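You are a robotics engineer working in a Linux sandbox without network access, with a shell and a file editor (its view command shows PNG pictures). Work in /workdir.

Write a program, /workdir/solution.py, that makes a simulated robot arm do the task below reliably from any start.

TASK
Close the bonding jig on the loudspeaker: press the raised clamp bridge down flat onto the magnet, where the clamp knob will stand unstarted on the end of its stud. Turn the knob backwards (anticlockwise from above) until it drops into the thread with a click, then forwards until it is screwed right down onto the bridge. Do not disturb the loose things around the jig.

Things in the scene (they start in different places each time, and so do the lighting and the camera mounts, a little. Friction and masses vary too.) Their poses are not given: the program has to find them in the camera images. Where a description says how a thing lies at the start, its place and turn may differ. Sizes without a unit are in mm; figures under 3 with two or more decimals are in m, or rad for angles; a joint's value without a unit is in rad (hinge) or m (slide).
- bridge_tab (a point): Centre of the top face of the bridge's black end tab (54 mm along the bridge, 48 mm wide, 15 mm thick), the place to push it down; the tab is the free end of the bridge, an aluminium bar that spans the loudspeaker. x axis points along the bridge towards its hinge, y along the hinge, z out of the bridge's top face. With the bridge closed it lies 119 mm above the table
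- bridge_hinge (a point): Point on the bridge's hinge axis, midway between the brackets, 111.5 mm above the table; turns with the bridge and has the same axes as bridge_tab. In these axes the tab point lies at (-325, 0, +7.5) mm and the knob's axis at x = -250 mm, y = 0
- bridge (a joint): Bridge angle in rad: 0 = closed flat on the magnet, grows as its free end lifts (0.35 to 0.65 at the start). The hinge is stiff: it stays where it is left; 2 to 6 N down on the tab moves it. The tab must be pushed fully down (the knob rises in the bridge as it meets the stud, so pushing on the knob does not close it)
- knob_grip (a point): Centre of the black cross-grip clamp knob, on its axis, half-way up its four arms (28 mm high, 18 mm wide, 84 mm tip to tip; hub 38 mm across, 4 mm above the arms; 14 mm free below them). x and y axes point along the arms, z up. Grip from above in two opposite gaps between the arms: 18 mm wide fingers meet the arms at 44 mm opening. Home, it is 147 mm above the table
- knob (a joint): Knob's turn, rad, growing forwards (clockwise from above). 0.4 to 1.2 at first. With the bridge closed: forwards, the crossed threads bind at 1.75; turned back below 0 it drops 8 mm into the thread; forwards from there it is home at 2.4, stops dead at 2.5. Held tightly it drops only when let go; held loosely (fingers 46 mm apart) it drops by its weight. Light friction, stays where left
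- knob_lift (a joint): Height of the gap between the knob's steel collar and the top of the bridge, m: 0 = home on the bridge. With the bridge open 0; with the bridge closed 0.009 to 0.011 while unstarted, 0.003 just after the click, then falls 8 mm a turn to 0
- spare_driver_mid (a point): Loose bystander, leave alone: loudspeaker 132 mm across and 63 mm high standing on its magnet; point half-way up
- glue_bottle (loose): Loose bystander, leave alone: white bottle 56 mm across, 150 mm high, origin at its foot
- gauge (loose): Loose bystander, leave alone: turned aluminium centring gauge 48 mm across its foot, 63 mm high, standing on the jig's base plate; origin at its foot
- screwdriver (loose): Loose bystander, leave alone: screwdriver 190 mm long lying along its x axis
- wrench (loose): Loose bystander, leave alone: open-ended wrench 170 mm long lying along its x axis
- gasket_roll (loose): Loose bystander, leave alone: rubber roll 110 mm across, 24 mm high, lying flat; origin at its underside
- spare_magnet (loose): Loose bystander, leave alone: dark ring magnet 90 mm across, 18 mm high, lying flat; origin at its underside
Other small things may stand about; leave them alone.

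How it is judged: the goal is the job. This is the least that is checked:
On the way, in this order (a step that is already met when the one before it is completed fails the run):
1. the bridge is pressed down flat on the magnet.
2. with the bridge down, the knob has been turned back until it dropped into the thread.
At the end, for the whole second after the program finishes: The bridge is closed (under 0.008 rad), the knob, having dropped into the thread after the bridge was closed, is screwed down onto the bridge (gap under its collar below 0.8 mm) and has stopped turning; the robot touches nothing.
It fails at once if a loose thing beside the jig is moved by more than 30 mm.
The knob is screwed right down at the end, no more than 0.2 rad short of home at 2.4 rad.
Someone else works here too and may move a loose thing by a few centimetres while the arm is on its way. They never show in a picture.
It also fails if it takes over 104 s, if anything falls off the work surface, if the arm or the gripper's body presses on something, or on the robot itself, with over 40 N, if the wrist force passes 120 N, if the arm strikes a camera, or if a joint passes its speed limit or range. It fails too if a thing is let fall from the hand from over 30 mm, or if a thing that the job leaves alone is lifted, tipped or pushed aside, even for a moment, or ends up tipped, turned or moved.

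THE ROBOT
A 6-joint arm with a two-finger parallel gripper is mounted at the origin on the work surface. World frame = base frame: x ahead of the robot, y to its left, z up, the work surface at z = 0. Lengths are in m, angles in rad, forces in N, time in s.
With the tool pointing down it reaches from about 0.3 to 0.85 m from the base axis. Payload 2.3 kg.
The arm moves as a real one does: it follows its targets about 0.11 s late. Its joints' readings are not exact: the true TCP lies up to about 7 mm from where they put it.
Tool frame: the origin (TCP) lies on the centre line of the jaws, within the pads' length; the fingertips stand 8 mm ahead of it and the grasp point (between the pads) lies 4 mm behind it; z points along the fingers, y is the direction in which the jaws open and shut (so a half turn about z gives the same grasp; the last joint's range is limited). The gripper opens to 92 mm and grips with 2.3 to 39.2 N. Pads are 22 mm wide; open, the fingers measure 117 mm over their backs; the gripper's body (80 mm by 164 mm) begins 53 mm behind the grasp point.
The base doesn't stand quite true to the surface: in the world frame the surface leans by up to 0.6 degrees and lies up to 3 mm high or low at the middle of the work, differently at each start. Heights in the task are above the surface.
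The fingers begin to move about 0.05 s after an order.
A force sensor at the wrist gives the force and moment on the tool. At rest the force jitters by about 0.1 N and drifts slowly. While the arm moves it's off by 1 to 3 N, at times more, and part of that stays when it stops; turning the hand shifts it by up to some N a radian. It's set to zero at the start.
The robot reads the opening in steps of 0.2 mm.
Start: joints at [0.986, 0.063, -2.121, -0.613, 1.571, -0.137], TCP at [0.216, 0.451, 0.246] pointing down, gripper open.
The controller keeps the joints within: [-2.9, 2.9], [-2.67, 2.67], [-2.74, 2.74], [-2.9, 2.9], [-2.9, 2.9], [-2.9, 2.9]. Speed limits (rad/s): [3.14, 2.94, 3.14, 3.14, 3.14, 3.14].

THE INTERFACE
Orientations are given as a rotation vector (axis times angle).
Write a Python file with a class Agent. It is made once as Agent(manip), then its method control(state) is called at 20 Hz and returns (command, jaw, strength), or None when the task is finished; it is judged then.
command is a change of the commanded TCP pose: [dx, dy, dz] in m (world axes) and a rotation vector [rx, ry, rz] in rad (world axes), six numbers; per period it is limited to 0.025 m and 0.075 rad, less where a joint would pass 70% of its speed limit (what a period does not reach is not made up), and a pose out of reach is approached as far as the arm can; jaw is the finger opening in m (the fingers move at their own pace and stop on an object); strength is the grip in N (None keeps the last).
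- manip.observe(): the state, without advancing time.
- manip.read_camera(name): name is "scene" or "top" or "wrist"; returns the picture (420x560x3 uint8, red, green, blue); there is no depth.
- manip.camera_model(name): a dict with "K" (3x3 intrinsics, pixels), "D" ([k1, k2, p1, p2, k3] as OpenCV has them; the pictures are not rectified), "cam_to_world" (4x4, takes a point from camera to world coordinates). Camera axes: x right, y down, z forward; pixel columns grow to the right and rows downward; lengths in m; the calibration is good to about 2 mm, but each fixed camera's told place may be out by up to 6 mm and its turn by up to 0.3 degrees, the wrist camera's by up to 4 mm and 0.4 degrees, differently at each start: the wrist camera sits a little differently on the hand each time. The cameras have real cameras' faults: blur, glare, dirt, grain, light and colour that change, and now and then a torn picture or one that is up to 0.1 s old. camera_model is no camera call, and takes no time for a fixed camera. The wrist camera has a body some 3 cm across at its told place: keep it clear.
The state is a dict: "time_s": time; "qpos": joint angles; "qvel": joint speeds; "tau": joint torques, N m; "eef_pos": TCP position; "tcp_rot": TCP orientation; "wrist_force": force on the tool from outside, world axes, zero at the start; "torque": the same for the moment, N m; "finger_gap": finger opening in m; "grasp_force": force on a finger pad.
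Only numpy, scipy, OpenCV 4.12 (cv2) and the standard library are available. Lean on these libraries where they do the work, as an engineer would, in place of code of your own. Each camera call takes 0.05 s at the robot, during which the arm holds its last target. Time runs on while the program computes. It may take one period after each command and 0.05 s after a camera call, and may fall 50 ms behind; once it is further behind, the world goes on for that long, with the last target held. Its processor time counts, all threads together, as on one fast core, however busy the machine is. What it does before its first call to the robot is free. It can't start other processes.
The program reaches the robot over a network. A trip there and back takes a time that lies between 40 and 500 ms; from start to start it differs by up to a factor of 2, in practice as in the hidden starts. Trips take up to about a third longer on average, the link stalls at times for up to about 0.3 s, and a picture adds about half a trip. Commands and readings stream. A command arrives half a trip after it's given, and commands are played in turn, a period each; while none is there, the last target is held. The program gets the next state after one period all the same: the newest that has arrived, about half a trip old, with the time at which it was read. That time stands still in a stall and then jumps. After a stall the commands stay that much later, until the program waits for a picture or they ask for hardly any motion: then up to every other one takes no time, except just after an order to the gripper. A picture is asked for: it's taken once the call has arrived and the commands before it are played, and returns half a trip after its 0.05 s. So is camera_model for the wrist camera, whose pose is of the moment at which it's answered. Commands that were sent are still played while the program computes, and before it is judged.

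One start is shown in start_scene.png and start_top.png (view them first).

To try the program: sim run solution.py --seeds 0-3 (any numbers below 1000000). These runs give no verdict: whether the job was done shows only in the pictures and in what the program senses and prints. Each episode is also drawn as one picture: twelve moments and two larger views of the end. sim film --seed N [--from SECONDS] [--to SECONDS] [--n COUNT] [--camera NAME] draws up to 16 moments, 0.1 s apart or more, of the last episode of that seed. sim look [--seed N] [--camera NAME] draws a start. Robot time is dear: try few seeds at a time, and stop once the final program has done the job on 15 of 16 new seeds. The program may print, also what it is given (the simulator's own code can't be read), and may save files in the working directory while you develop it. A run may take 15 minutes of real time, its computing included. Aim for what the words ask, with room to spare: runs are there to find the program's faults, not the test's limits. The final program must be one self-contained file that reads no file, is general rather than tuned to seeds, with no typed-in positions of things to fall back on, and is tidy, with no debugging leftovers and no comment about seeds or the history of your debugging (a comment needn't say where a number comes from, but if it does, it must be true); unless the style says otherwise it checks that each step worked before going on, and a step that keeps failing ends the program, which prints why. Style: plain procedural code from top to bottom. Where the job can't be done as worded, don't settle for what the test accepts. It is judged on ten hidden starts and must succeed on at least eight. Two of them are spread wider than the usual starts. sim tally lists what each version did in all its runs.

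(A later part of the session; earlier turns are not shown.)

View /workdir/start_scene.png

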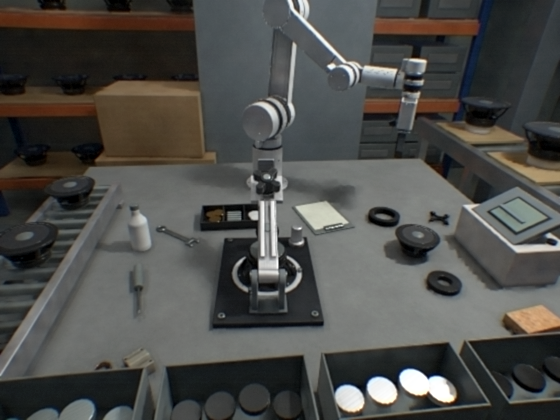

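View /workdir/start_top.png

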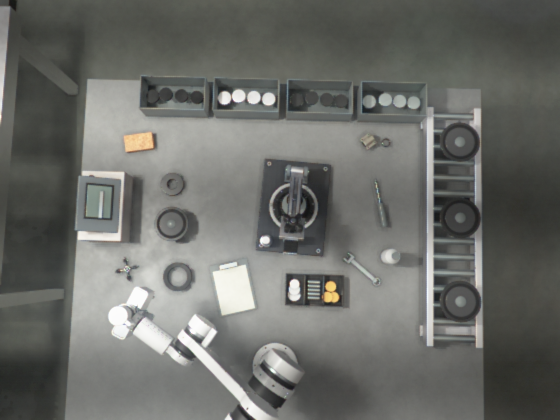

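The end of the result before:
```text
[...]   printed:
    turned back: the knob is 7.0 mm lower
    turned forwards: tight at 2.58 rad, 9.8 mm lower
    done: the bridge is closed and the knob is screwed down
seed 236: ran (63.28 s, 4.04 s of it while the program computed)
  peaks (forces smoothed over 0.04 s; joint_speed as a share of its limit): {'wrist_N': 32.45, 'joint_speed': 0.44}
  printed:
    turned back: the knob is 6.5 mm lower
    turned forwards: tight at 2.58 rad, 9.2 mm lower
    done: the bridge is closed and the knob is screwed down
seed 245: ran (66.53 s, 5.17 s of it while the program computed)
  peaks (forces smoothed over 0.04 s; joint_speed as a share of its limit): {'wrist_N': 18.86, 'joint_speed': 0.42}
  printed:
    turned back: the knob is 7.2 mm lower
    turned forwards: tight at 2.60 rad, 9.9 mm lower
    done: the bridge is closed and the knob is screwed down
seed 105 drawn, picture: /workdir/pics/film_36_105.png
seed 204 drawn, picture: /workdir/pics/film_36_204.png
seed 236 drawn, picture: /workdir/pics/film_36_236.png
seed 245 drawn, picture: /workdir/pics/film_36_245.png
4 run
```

```bash
cd /workdir; cat solution.py; awk 'length>100' solution.py
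```

```text
"""Close the bonding jig: press the bridge down, start the knob's thread, screw it home.

The steps are generators that yield one command per control period; `job` at the
bottom runs them in order. Lengths are in m, angles in rad, forces in N.
"""
from collections import deque
from itertools import combinations
from types import SimpleNamespace

import cv2
import numpy as np
from scipy.spatial.transform import Rotation

PERIOD = 0.05
UP = np.array([0.0, 0.0, 1.0])
TRIES = 3

# The jig. Its frame lies at the middle of the base plate, with x towards the hinge.
PLATE_HALF_LENGTH, PLATE_HALF_WIDTH, PLATE_TOP = 0.180, 0.130, 0.016
RING_INNER, RING_OUTER = 0.083, 0.096       # white ring round the loudspeaker
HINGE_X, HINGE_Z = 0.125, 0.1115
TAB_TOP = 0.119                             # with the bridge closed
PUSH_RADIUS, KNOB_RADIUS = 0.328, 0.250     # along the bridge from the hinge
SWEEP_FROM, SWEEP_TO = 0.82, 0.055          # bridge angles of the quick part of the press

# The knob. Heights are above the top of the bridge.
CAP_RADIUS, HUB_RADIUS = 0.009, 0.019       # the cap is the bright disc on the hub
ARM_LENGTH, ARM_HALF_WIDTH = 0.042, 0.009
ARM_DEPTHS = (0.005, 0.014, 0.023, 0.032)   # slices of the arms below the cap
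CAP_HOME, UNSTARTED_LIFT = 0.047, 0.010
KNOB_START, KNOB_BACK, KNOB_HOME, KNOB_STOP = 0.8, -0.2, 2.4, 2.5

# The hand. Heights are those of the TCP.
FINGERTIP = 0.008
TRAVEL_Z, TRAVEL_REACH = 0.41, 0.70
REACH_MIDDLE = 0.58                         # the search for the jig covers the arm's reach
LOOK_HEIGHT, GRIP_HEIGHT = 0.085, 0.033     # above the top of the closed bridge
JAW_OPEN, JAW_CLEAR, JAW_PLAY = 0.092, 0.070, 0.0025
GRIP_FORCE, PRESS_FORCE, CRASH_FORCE = 20.0, 12.0, 45.0
RESIST_TORQUE, RESIST_PAD_FORCE = 0.3, 3.0  # torque in N m


class StepFailed(Exception):
    """A step did not work; the message says why."""


# ---------------------------------------------------------------- vision

def heading(yaw):
    return np.array([np.cos(yaw), np.sin(yaw), 0.0])


def level(origin):
    return np.asarray(origin), np.eye(3)


def wrap(angle, period):
    return (angle + period / 2) % period - period / 2


def take_view(arm, name):
    """A picture as log brightness, which evens out the lighting, and its camera."""
    grey = cv2.cvtColor(arm.manip.read_camera(name), cv2.COLOR_RGB2GRAY)
    return np.log(grey.astype(np.float32) + 15), arm.manip.camera_model(name)


def grid(half, step):
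    ticks = np.arange(-round(half / step), round(half / step) + 1) * step
    return np.meshgrid(ticks, ticks, indexing="ij")


def rectify(view, frame, half, step):
    """The picture as it falls on the xy plane of frame = (origin, axes)."""
    (image, camera), (origin, axes) = view, frame
    u, v = grid(half, step)
    points = origin + u[..., None] * axes[:, 0] + v[..., None] * axes[:, 1]
    pose = camera["cam_to_world"]
    points = (points - pose[:3, 3]) @ pose[:3, :3]
    pixels, _ = cv2.projectPoints(points.reshape(-1, 3), np.zeros(3), np.zeros(3),
                                  camera["K"], camera["D"])
    pixels = pixels.reshape(*u.shape, 2).astype(np.float32)
    return cv2.remap(image, pixels, None, cv2.INTER_LINEAR, borderMode=cv2.BORDER_REPLICATE)


def contrast(image, blur):
    """Brightness relative to the surroundings."""
    image = image.astype(np.float32)
    return cv2.GaussianBlur(image, (0, 0), blur / 5) - cv2.GaussianBlur(image, (0, 0), blur)


def outline(image, blur):
    """Edge directions, whichever side is brighter and nearly whatever the contrast."""
    gu, gv = np.gradient(cv2.GaussianBlur(image.astype(np.float32), (0, 0), blur))
    return np.dstack([gu ** 2 - gv ** 2, 2 * gu * gv]) / (gu ** 2 + gv ** 2 + 3e-4)[..., None]


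def match(view, frame, draw, angles, half, span, step, feature, blur):
    """Best fit of the pattern draw(u, v, angle) within `span` of the frame's origin."""
    origin, axes = frame
    patch = feature(rectify(view, frame, half + span, step), blur)
    u, v = grid(half, step)
    fits = []
    for angle in angles:
        scores = cv2.matchTemplate(patch, feature(draw(u, v, angle), blur), cv2.TM_CCOEFF_NORMED)
        _, score, _, (column, row) = cv2.minMaxLoc(scores)
        shift = (np.array([row, column]) - (len(scores) - 1) / 2) * step
        fits.append(SimpleNamespace(score=score, pos=origin + axes[:, :2] @ shift, angle=angle))
    return max(fits, key=lambda fit: fit.score)


def turned(u, v, angle):
    """Distances from the two axes of a frame turned by `angle`."""
    return (abs(u * np.cos(angle) + v * np.sin(angle)),
            abs(v * np.cos(angle) - u * np.sin(angle)))


def draw_plate(u, v, yaw):
    """The base plate with its white ring, which the bridge partly hides."""
    along, across = turned(u, v, yaw)
    radius = np.hypot(u, v)
    plate = (along < PLATE_HALF_LENGTH) & (across < PLATE_HALF_WIDTH)
    ring = (radius > RING_INNER) & (radius < RING_OUTER) & (across > 0.03)
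    return 0.3 * (1.0 * ring - plate)


def find_plate(view, guess, span):
    """The base plate's middle and yaw, by its outline: the glossy plate may look dark or bright."""
    yaws = np.arange(-np.pi / 2, np.pi / 2, 0.04)
    rough = match(view, level(guess), draw_plate, yaws, 0.23, span, 0.004, outline, 0.8)
    yaws = rough.angle + np.linspace(-0.04, 0.04, 11)
    return match(view, level(rough.pos), draw_plate, yaws, 0.23, 0.008, 0.002, outline, 0.8)


def find_knob(view, frame, span, angle_step):
    """The black cross with its bright cap, whose top lies near the frame's origin."""
    origin, axes = frame
    eye = (view[1]["cam_to_world"][:3, 3] - origin) @ axes

    def draw(u, v, angle):
        dark = np.hypot(u, v) < HUB_RADIUS
        for depth in ARM_DEPTHS:
            a, b = turned(u + (u - eye[0]) * depth / eye[2],
                          v + (v - eye[1]) * depth / eye[2], angle)
            beyond = np.maximum(np.maximum(a, b) - ARM_LENGTH + ARM_HALF_WIDTH, 0)
            dark |= np.hypot(beyond, np.minimum(a, b)) < ARM_HALF_WIDTH
        return 1.0 * (np.hypot(u, v) < CAP_RADIUS) - dark

    angles = np.arange(0, np.pi / 2, angle_step)
    return match(view, frame, draw, angles, 0.05, span, 0.001, contrast, 5)


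def find_cap(view, frame, span):
    """The bright cap alone, placed finely on the frame's plane."""
    def draw(u, v, _):
        return np.hypot(u, v) < CAP_RADIUS

    return match(view, frame, draw, [0], 0.0116, span, 0.0002, contrast, 15)


def raised_knob_score(view, centre, yaw):
    """How well a knob shows on the raised bridge if the jig points along `yaw`."""
    hinge = np.r_[centre[:2], HINGE_Z] + HINGE_X * heading(yaw)
    scores = []
    for tilt in np.arange(0.25, 0.8, 0.06):
        axes = Rotation.from_euler("ZY", [yaw, tilt]).as_matrix()
        cap = hinge + axes @ [-KNOB_RADIUS, 0, TAB_TOP - HINGE_Z + CAP_HOME]
        cross = find_knob(view, (cap, axes), 0.014, 0.2)
        scores.append(cross.score + find_cap(view, (cross.pos, axes), 0.004).score)
    return max(scores)


# ---------------------------------------------------------------- motion

def pointing_down(yaw):
    return Rotation.from_euler("xz", [np.pi, yaw])


def measured_yaw(state):
    x_axis = Rotation.from_rotvec(state["tcp_rot"]).as_matrix()[:, 0]
    return np.arctan2(x_axis[1], x_axis[0])


def recent(arm, key):
    """A reading averaged over the last few periods."""
    return np.mean([state[key] for state in arm.history], axis=0)


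def step_to(arm, pos, yaw):
    command = np.r_[pos - arm.pos, 0, 0, yaw - arm.yaw]
    arm.pos, arm.yaw = pos, yaw
    yield command


def hold(seconds):
    for _ in range(round(seconds / PERIOD)):
        yield np.zeros(6)


def smooth_ramp(seconds):
    """Minimum-jerk progress from 0 to 1; its peak rate is 1.875 times its mean."""
    t = np.linspace(0, 1, int(np.ceil(seconds / PERIOD)) + 1)[1:]
    return t ** 3 * (10 - 15 * t + 6 * t ** 2)


def check_force(arm, bias, limit, doing):
    if np.linalg.norm(arm.state["wrist_force"] - bias) > limit:
        raise StepFailed(f"the hand met something while {doing}")


def move(arm, pos, yaw, speed=0.3, turn_rate=1.35, force_limit=CRASH_FORCE):
    """Move in a straight line, with the given peak rates, and stop on a collision."""
    from_pos, from_yaw, bias = arm.pos, arm.yaw, recent(arm, "wrist_force")
    seconds = 1.875 * max(np.linalg.norm(pos - from_pos) / speed,
                          abs(yaw - from_yaw) / turn_rate, 0.5)
    for s in smooth_ramp(seconds):
        check_force(arm, bias, force_limit, "moving")
        yield from step_to(arm, from_pos + s * (pos - from_pos), from_yaw + s * (yaw - from_yaw))


def settle(arm):
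    """Wait until the readings, which come late, show the arm at rest on its target."""
    for _ in range(round(3.0 / PERIOD)):
        yield from hold(PERIOD)
        if all(np.linalg.norm(state["eef_pos"] - arm.pos) < 0.003
               and abs(wrap(measured_yaw(state) - arm.yaw, 2 * np.pi)) < 0.02
               and np.abs(state["qvel"]).max() < 0.02 for state in arm.history):
            return
    raise StepFailed("the arm did not come to rest on its target")


def set_jaw(arm, jaw, strength):
    """Order the fingers and wait until they have arrived or have closed on something."""
    arm.jaw, arm.strength = jaw, strength
    for _ in range(round(4.0 / PERIOD)):
        yield from hold(PERIOD)
        gaps = np.array([state["finger_gap"] for state in arm.history])
        holding = jaw == 0 and all(state["grasp_force"] > 0.5 * strength for state in arm.history)
        if np.ptp(gaps) < 0.0005 and (holding or abs(gaps[-1] - jaw) < 0.001):
            return
    raise StepFailed("the fingers did not follow their order")


# ---------------------------------------------------------------- steps

def locate_jig(arm):
    """Find the jig from the top camera, then from the wrist until two finds in a row agree."""
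    for _ in range(TRIES):
        last = find_plate(take_view(arm, "top"), [REACH_MIDDLE, 0.0, PLATE_TOP], 0.36)
        if last.score > 0.18:
            break
    else:
        raise StepFailed("the top camera does not show the jig")

    yield from move(arm, np.r_[arm.pos[:2], TRAVEL_Z], arm.yaw)
    for setback in (0.03, 0.07, 0.0, 0.05):
        above = (last.pos - setback * heading(last.angle))[:2]
        above *= min(1.0, TRAVEL_REACH / np.linalg.norm(above))
        yield from move(arm, np.r_[above, TRAVEL_Z], last.angle)
        yield from settle(arm)
        view = take_view(arm, "wrist")
        plate = find_plate(view, last.pos, 0.06)
        if plate.score < 0.14:
            continue
        if (abs(wrap(plate.angle - last.angle, np.pi)) < 0.06
                and np.linalg.norm(plate.pos - last.pos) < 0.025):
            # The plate looks the same after a half turn; the knob tells its ends apart.
            knob_score, yaw = max((raised_knob_score(view, plate.pos, yaw), yaw)
                                  for yaw in (plate.angle, plate.angle + np.pi))
            if knob_score > 0.9:
                hinge = np.r_[plate.pos[:2], HINGE_Z] + HINGE_X * heading(yaw)
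                return SimpleNamespace(hinge=hinge, yaw=yaw)
        last = plate
    raise StepFailed("the wrist camera does not confirm the jig with its bridge raised")


def press_bridge(arm, jig):
    """Push the tab down along its arc with shut fingers; return the closed bridge's height."""
    def on_arc(tilt):
        axes = Rotation.from_euler("ZY", [jig.yaw, tilt]).as_matrix()
        return jig.hinge + axes @ [-PUSH_RADIUS, 0, TAB_TOP - HINGE_Z] + FINGERTIP * UP

    yaw = arm.yaw + wrap(jig.yaw - arm.yaw, np.pi)
    arm.jaw = 0.0
    yield from move(arm, np.r_[on_arc(SWEEP_FROM)[:2], TRAVEL_Z], yaw)
    yield from move(arm, on_arc(SWEEP_FROM), yaw)
    yield from settle(arm)
    bias = recent(arm, "wrist_force")
    for s in smooth_ramp(6.0):
        check_force(arm, bias, CRASH_FORCE, "lowering the bridge")
        yield from step_to(arm, on_arc(SWEEP_FROM + s * (SWEEP_TO - SWEEP_FROM)), yaw)

    # The arm is stiff and its readings are late: creep, and never far ahead of them.
    while arm.state["wrist_force"][2] - bias[2] < PRESS_FORCE:
        if arm.pos[2] < TAB_TOP + FINGERTIP - 0.015:
            raise StepFailed("the fingers did not feel the bridge close")
        lead = arm.state["eef_pos"][2] - arm.pos[2]
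        yield from step_to(arm, arm.pos - (0.002 if lead < 0.0014 else 0.0004) * PERIOD * UP, yaw)
    yield from hold(0.6)
    bridge_top = arm.state["eef_pos"][2] - FINGERTIP
    if recent(arm, "wrist_force")[2] - bias[2] < 0.8 * PRESS_FORCE or bridge_top > TAB_TOP + 0.017:
        raise StepFailed("the bridge did not come down firmly on the magnet")

    yield from move(arm, np.r_[arm.pos[:2], bridge_top + LOOK_HEIGHT], yaw, force_limit=np.inf)
    return bridge_top


def look_at_knob(arm, guess):
    """Where the cap appears and how the cross lies, or None if the pictures do not tell."""
    for _ in range(2):
        view = take_view(arm, "wrist")
        cross = find_knob(view, level(guess), 0.025, 0.04)
        cap = find_cap(view, level(cross.pos), 0.004)
        if cross.score > 0.18 and cap.score > 0.5:
            return SimpleNamespace(yaw=arm.yaw, cap=complex(*cap.pos[:2]), angle=cross.angle)
    return None


def locate_knob(arm, jig, bridge_top):
    """Find the knob's axis and turn from three views with the hand turned differently.

    The camera's mounting error turns with the hand and the knob does not, so a
    linear fit tells them apart. More views are taken until three of them agree.
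    """
    cap = np.r_[jig.hinge[:2], bridge_top + CAP_HOME + UNSTARTED_LIFT]
    cap -= KNOB_RADIUS * heading(jig.yaw)
    arm.jaw = JAW_OPEN
    looks = []
    for yaw in np.arctan2(cap[1], cap[0]) + np.array([-1.5, 0.0, 1.5, 2.2, 0.75, -0.75]):
        yield from move(arm, np.r_[cap[:2], bridge_top + LOOK_HEIGHT], yaw)
        yield from settle(arm)
        look = look_at_knob(arm, cap)
        if look is not None:
            looks.append(look)
        for three in combinations(looks, 3):
            design = np.array([[1, np.exp(1j * look.yaw)] for look in three])
            seen = np.array([look.cap for look in three])
            fit = np.linalg.lstsq(design, seen, rcond=None)[0]
            if np.abs(design @ fit - seen).max() < 0.0007:
                turn = KNOB_START + np.median(
                    [wrap(jig.yaw - look.angle - KNOB_START, np.pi / 2) for look in three])
                return SimpleNamespace(axis=np.array([fit[0].real, fit[0].imag]),
                                       turn=turn, cap_z=cap[2])
    raise StepFailed("the wrist camera gives no three views of the knob that agree")


def cap_height(arm, knob):
    """Height at which the line of sight to the cap passes the knob's axis; nan if unseen.

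    It holds a constant error from the camera's mounting: only its changes count.
    """
    guess = np.r_[knob.axis, knob.cap_z - 0.004]
    heights = []
    for _ in range(4):
        view = take_view(arm, "wrist")
        cap = find_cap(view, level(guess), 0.014)
        if cap.score < 0.55:
            continue
        eye = view[1]["cam_to_world"][:3, 3]
        ray = cap.pos - eye
        height = eye[2] + ray[2] * (knob.axis - eye[:2]) @ ray[:2] / (ray[:2] @ ray[:2])
        if any(abs(height - other) < 0.001 for other in heights):
            return height
        heights.append(height)
    return np.nan


def straddle_knob(arm, jig, knob, bridge_top):
    """Lower the fingers into two gaps of the cross and feel the opening that fits it."""
    # Of the four grips, take the one that keeps the last joint nearest mid-range.
    middle = np.arctan2(knob.axis[1], knob.axis[0]) + (KNOB_BACK + KNOB_STOP) / 2
    knob.zero_yaw = middle + wrap(jig.yaw + np.pi / 4 - middle, np.pi / 2)
    yaw = knob.zero_yaw - knob.turn
    arm.jaw = JAW_CLEAR
    yield from move(arm, np.r_[knob.axis, arm.pos[2]], yaw)
    yield from move(arm, np.r_[knob.axis, bridge_top + GRIP_HEIGHT], yaw,
                    speed=0.04, force_limit=12.0)
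    yield from settle(arm)
    yield from step_to(arm, arm.pos + np.r_[knob.axis - recent(arm, "eef_pos")[:2], 0], yaw)
    yield from set_jaw(arm, 0.0, 5.0)
    gap = arm.state["finger_gap"]
    yield from set_jaw(arm, JAW_CLEAR, GRIP_FORCE)
    if not 0.040 < gap < 0.052:
        raise StepFailed(f"the fingers closed to {gap * 1000:.0f} mm, not into the knob's gaps")
    knob.loose_gap = gap + JAW_PLAY


def turn_knob(arm, knob, target, rate):
    """Turn the knob to `target`; stop early, and return True, if it resists."""
    goal = knob.zero_yaw - target
    direction = np.sign(goal - arm.yaw)
    force_bias, torque_bias = recent(arm, "wrist_force"), recent(arm, "torque")[2]
    while abs(goal - arm.yaw) > 1e-6:
        # The torque reading drifts as the hand turns, so the pads must feel it too.
        torque = direction * (torque_bias - arm.state["torque"][2])
        if torque > RESIST_TORQUE and arm.state["grasp_force"] > RESIST_PAD_FORCE:
            return True
        check_force(arm, force_bias, CRASH_FORCE, "turning the knob")
        change = np.clip(goal - arm.yaw, -rate * PERIOD, rate * PERIOD)
        yield from step_to(arm, arm.pos, arm.yaw + change)
    return False


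def turn_back(arm, knob, target):
    """Turn the knob backwards, held loosely, and let go so that nothing holds it up."""
    yield from set_jaw(arm, knob.loose_gap, GRIP_FORCE)
    yield from turn_knob(arm, knob, target, 0.5)
    yield from hold(0.4)
    yield from set_jaw(arm, JAW_CLEAR, GRIP_FORCE)


def turn_forwards(arm, knob):
    """Turn the knob forwards until it resists, let go, and return the turn reached."""
    yield from set_jaw(arm, knob.loose_gap, GRIP_FORCE)
    resisted = yield from turn_knob(arm, knob, KNOB_HOME - 0.1, 0.5)
    if not resisted:
        resisted = yield from turn_knob(arm, knob, KNOB_STOP + 0.25, 0.08)
    yield from hold(0.4)
    yield from set_jaw(arm, JAW_CLEAR, GRIP_FORCE)
    if not resisted:
        raise StepFailed("the knob turned past home without coming tight")
    return knob.zero_yaw - arm.yaw


def start_and_tighten(arm, knob):
    """Start the thread and screw the knob home, backing off again if it has not started.

    If glare hides the cap, the heights are nan and the feel decides alone: an
    unstarted knob binds well short of home.
    """
    unstarted = cap_height(arm, knob)
    for attempt in range(TRIES):
        yield from turn_back(arm, knob, KNOB_BACK - 0.15 * attempt)
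        drop = unstarted - cap_height(arm, knob)
        print(f"turned back: the knob is {drop * 1000:.1f} mm lower")
        if drop < 0.0035:
            continue
        turn = yield from turn_forwards(arm, knob)
        drop = unstarted - cap_height(arm, knob)
        print(f"turned forwards: tight at {turn:.2f} rad, {drop * 1000:.1f} mm lower")
        if turn < KNOB_HOME:
            continue
        if drop < 0.0065:
            raise StepFailed("the knob is tight but still stands above the bridge")
        return
    raise StepFailed("the knob did not start in the thread and run home")


def withdraw(arm):
    """Let go of the knob if it is held, and lift the fingers clear."""
    if 0 < arm.jaw < JAW_CLEAR:
        arm.jaw = JAW_CLEAR
    yield from hold(0.4)
    clear_z = max(arm.pos[2], min(arm.pos[2] + 0.08, TRAVEL_Z))
    yield from move(arm, np.r_[arm.pos[:2], clear_z], arm.yaw, speed=0.1, force_limit=np.inf)
    yield from hold(0.5)


def job(arm):
    arm.pos, arm.yaw = np.array(arm.state["eef_pos"]), measured_yaw(arm.state)
    tilt = pointing_down(arm.yaw) * Rotation.from_rotvec(arm.state["tcp_rot"]).inv()
    yield np.r_[0, 0, 0, tilt.as_rotvec()]
    try:
        jig = yield from locate_jig(arm)
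        bridge_top = yield from press_bridge(arm, jig)
        knob = yield from locate_knob(arm, jig, bridge_top)
        yield from straddle_knob(arm, jig, knob, bridge_top)
        yield from start_and_tighten(arm, knob)
        print("done: the bridge is closed and the knob is screwed down")
    except StepFailed as reason:
        print(f"stopped: {reason}")
    yield from withdraw(arm)


class Agent:
    def __init__(self, manip):
        self.arm = SimpleNamespace(manip=manip, state=None, history=deque(maxlen=5),
                                   jaw=JAW_OPEN, strength=GRIP_FORCE)
        self.commands = job(self.arm)

    def control(self, state):
        self.arm.state = state
        self.arm.history.append(state)
        command = next(self.commands, None)
        return None if command is None else (command, self.arm.jaw, self.arm.strength)
```

```bash
cd /workdir; python3 - <<'E'
s=open('solution.py').read()
def rep(a,b):
    global s
    assert s.count(a)==1,a
    s=s.replace(a,b)
rep("GRIP_FORCE, PRESS_FORCE, CRASH_FORCE = 20.0, 12.0, 45.0\n","GRIP_FORCE, CRASH_FORCE = 20.0, 45.0\nTOUCH_FORCE, PRESS_FORCE = 12.0, 16.0       # both above what it takes to move the bridge\n")
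rep('''        yield from step_to(arm, arm.pos - (0.002 if lead < 0.0014 else 0.0004) * PERIOD * UP, yaw)
''','''        free = lead < 0.0014 and arm.state["wrist_force"][2] - bias[2] < TOUCH_FORCE
        yield from step_to(arm, arm.pos - (0.002 if free else 0.0004) * PERIOD * UP, yaw)
''')
rep("< 0.8 * PRESS_FORCE or","< TOUCH_FORCE or")
open('solution.py','w').write(s)
E
sim run solution.py --seeds 1000-1007 | grep -v drawn
```

```text
seed 1000: ran (65.07 s, 3.8 s of it while the program computed)
  peaks (forces smoothed over 0.04 s; joint_speed as a share of its limit): {'wrist_N': 30.59, 'joint_speed': 0.42}
  printed:
    turned back: the knob is 7.5 mm lower
    turned forwards: tight at 2.59 rad, 10.5 mm lower
    done: the bridge is closed and the knob is screwed down
seed 1001: ran (61.9 s, 3.82 s of it while the program computed)
  peaks (forces smoothed over 0.04 s; joint_speed as a share of its limit): {'wrist_N': 32.3, 'joint_speed': 0.44}
  printed:
    turned back: the knob is 7.5 mm lower
    turned forwards: tight at 2.58 rad, 9.5 mm lower
    done: the bridge is closed and the knob is screwed down
seed 1002: ran (64.88 s, 3.78 s of it while the program computed)
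  peaks (forces smoothed over 0.04 s; joint_speed as a share of its limit): {'wrist_N': 32.45, 'joint_speed': 0.42}
  printed:
    turned back: the knob is 6.8 mm lower
    turned forwards: tight at 2.59 rad, 10.0 mm lower
    done: the bridge is closed and the knob is screwed down
seed 1003: ran (67.63 s, 3.72 s of it while the program computed)
  peaks (forces smoothed over 0.04 s; joint_speed as a share of its limit): {'wrist_N': 25.74, 'joint_speed': 0.43}
  printed:
    turned back: the knob is 6.8 mm lower
    turned forwards: tight at 2.59 rad, 8.8 mm lower
    done: the bridge is closed and the knob is screwed down
seed 1004: ran (61.26 s, 3.73 s of it while the program computed)
  peaks (forces smoothed over 0.04 s; joint_speed as a share of its limit): {'wrist_N': 23.03, 'joint_speed': 0.42}
  printed:
    turned back: the knob is 7.6 mm lower
    turned forwards: tight at 2.60 rad, 9.6 mm lower
    done: the bridge is closed and the knob is screwed down
seed 1005: ran (62.34 s, 3.98 s of it while the program computed)
  peaks (forces smoothed over 0.04 s; joint_speed as a share of its limit): {'wrist_N': 32.16, 'joint_speed': 0.42}
  printed:
    turned back: the knob is 7.8 mm lower
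    turned forwards: tight at 2.57 rad, 10.4 mm lower
    done: the bridge is closed and the knob is screwed down
seed 1006: ran (63.18 s, 3.82 s of it while the program computed)
  peaks (forces smoothed over 0.04 s; joint_speed as a share of its limit): {'wrist_N': 23.67, 'joint_speed': 0.42}
  printed:
    turned back: the knob is 6.5 mm lower
    turned forwards: tight at 2.59 rad, 8.8 mm lower
    done: the bridge is closed and the knob is screwed down
seed 1007: ran (64.01 s, 3.65 s of it while the program computed)
  peaks (forces smoothed over 0.04 s; joint_speed as a share of its limit): {'wrist_N': 41.01, 'joint_speed': 0.42}
  printed:
    turned back: the knob is 6.6 mm lower
    turned forwards: tight at 2.59 rad, 9.9 mm lower
    done: the bridge is closed and the knob is screwed down
8 run
```

```bash
cd /workdir; sim run solution.py --seeds 1008-1015 | grep -v drawn; sim tally; python3 - <<'E'
import cv2,glob,numpy as np
T=[]
for s in range(1000,1016):
    im=cv2.imread(sorted(glob.glob(f'pics/film_*_{s}.png'))[-1])
    t=np.hstack([im[:225,:300],im[450:675,900:],cv2.resize(im[675:,:600],(300,225),interpolation=cv2.INTER_AREA)]);cv2.putText(t,str(s),(5,215),0,.6,(0,0,255),2);T.append(t)
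cv2.imwrite('m.png',np.vstack([np.hstack(T[i:i+2]) for i in range(0,16,2)]))
E
```

View /workdir/m.png

```text
seed 1008: ran (63.31 s, 2.54 s of it while the program computed)
  peaks (forces smoothed over 0.04 s; joint_speed as a share of its limit): {'wrist_N': 24.06, 'joint_speed': 0.45}
  printed:
    turned back: the knob is 6.7 mm lower
    turned forwards: tight at 2.58 rad, 8.6 mm lower
    done: the bridge is closed and the knob is screwed down
seed 1009: ran (62.14 s, 2.81 s of it while the program computed)
  peaks (forces smoothed over 0.04 s; joint_speed as a share of its limit): {'wrist_N': 29.05, 'joint_speed': 0.43}
  printed:
    turned back: the knob is 6.7 mm lower
    turned forwards: tight at 2.60 rad, 9.4 mm lower
    done: the bridge is closed and the knob is screwed down
seed 1010: ran (62.94 s, 2.35 s of it while the program computed)
  peaks (forces smoothed over 0.04 s; joint_speed as a share of its limit): {'wrist_N': 23.92, 'joint_speed': 0.44}
  printed:
    turned back: the knob is 7.1 mm lower
    turned forwards: tight at 2.60 rad, 10.0 mm lower
    done: the bridge is closed and the knob is screwed down
seed 1011: ran (61.99 s, 2.5 s of it while the program computed)
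  peaks (forces smoothed over 0.04 s; joint_speed as a share of its limit): {'wrist_N': 23.49, 'joint_speed': 0.42}
  printed:
    turned back: the knob is 7.3 mm lower
    turned forwards: tight at 2.58 rad, 9.7 mm lower
    done: the bridge is closed and the knob is screwed down
seed 1012: ran (60.65 s, 2.73 s of it while the program computed)
  peaks (forces smoothed over 0.04 s; joint_speed as a share of its limit): {'wrist_N': 22.84, 'joint_speed': 0.43}
  printed:
    turned back: the knob is 7.1 mm lower
    turned forwards: tight at 2.58 rad, 9.3 mm lower
    done: the bridge is closed and the knob is screwed down
seed 1013: ran (65.73 s, 4.13 s of it while the program computed)
  peaks (forces smoothed over 0.04 s; joint_speed as a share of its limit): {'wrist_N': 30.47, 'joint_speed': 0.44}
  printed:
    turned back: the knob is 7.2 mm lower
    turned forwards: tight at 2.60 rad, 9.7 mm lower
    done: the bridge is closed and the knob is screwed down
seed 1014: ran (63.15 s, 3.95 s of it while the program computed)
  peaks (forces smoothed over 0.04 s; joint_speed as a share of its limit): {'wrist_N': 22.3, 'joint_speed': 0.45}
  printed:
    turned back: the knob is 7.0 mm lower
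    turned forwards: tight at 2.60 rad, 9.6 mm lower
    done: the bridge is closed and the knob is screwed down
seed 1015: ran (60.71 s, 3.73 s of it while the program computed)
  peaks (forces smoothed over 0.04 s; joint_speed as a share of its limit): {'wrist_N': 34.7, 'joint_speed': 0.42}
  printed:
    turned back: the knob is 7.1 mm lower
    turned forwards: tight at 2.59 rad, 10.3 mm lower
    done: the bridge is closed and the knob is screwed down
8 run
version 1, probe0.py: 6 runs, on seeds 0-5; peak wrist force 0 N, highest fall 0 mm, largest shift of a thing to be left alone 0 mm
version 2, probe1.py: 4 runs, on seeds 0-3; peak wrist force 1 N, highest fall 0 mm, largest shift of a thing to be left alone 0 mm
version 3, probe2.py: 4 runs, on seeds 1-2,4-5; peak wrist force 48 N, highest fall 0 mm, largest shift of a thing to be left alone 0 mm
version 4, dbg.py: 2 runs, on seeds 2,5; peak wrist force 27 N, highest fall 0 mm, largest shift of a thing to be left alone 0 mm
version 5, dbg.py: 6 runs, on seeds 10-15; peak wrist force 32 N, highest fall 0 mm, largest shift of a thing to be left alone 0 mm
version 6, solution.py: 8 runs, on seeds 100-107; peak wrist force 50 N, highest fall 0 mm, largest shift of a thing to be left alone 0 mm
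version 7, dbg.py: 2 runs, on seeds 105-106; peak wrist force 50 N, highest fall 0 mm, largest shift of a thing to be left alone 0 mm
version 8, solution.py: 4 runs, on seeds 105,204,236,245; peak wrist force 33 N, highest fall 0 mm, largest shift of a thing to be left alone 0 mm
version 9, solution.py as it stands: 16 runs, on seeds 1000-1015; peak wrist force 41 N, highest fall 0 mm, largest shift of a thing to be left alone 0 mm
```

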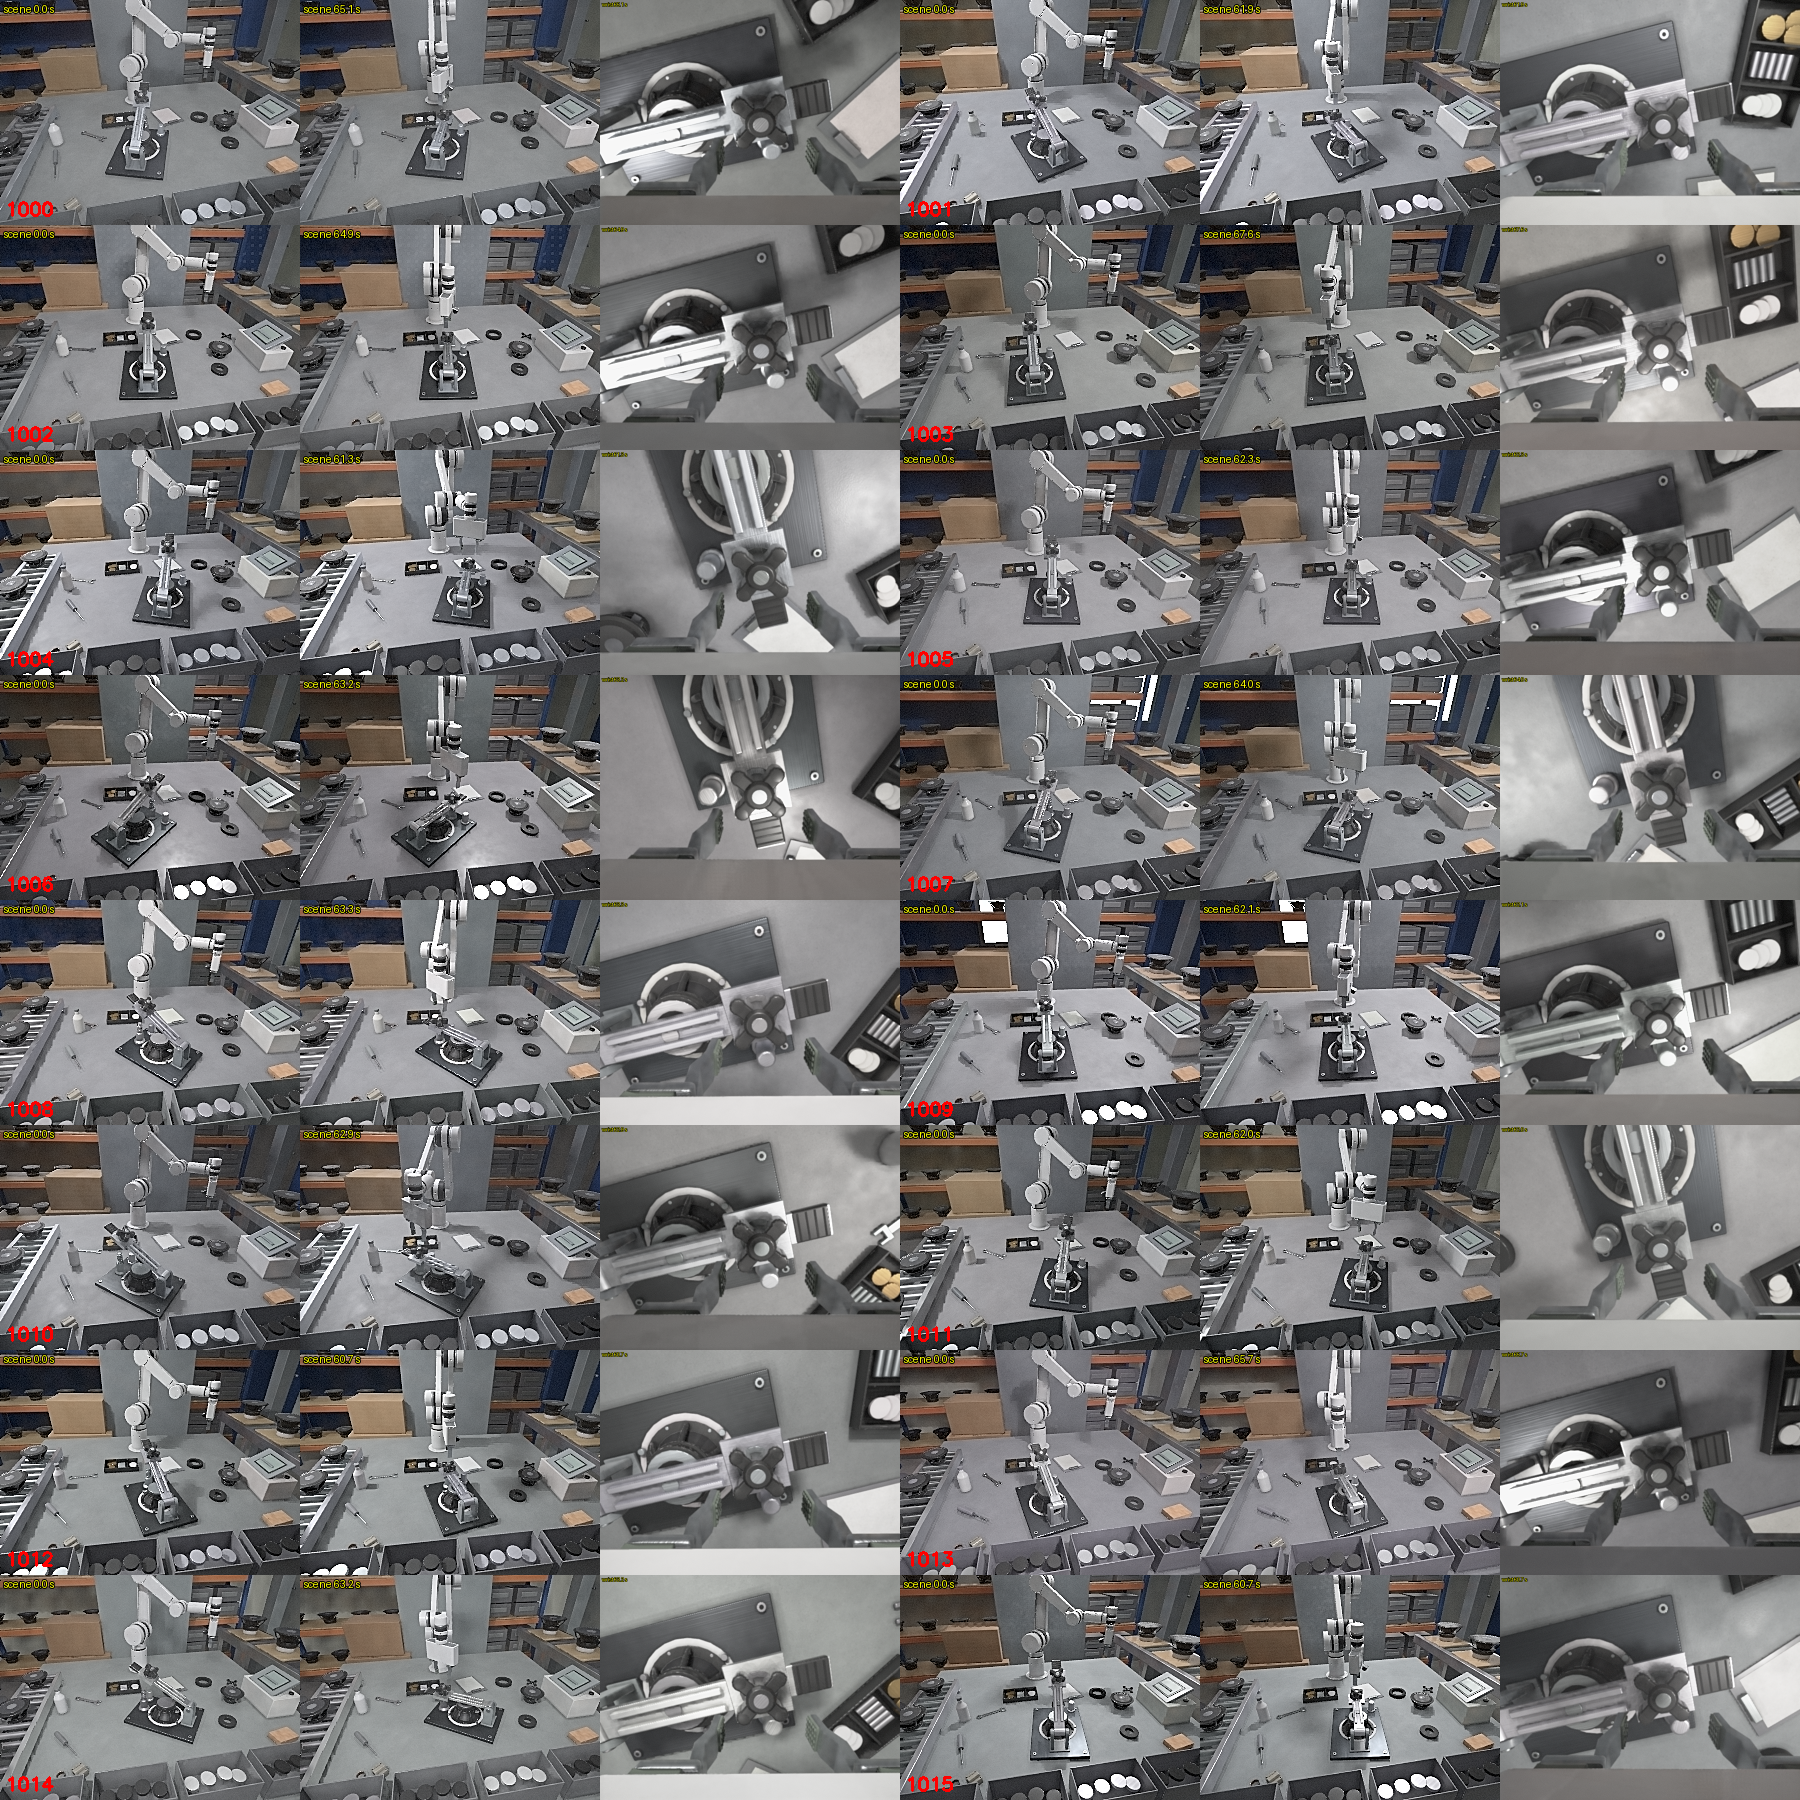

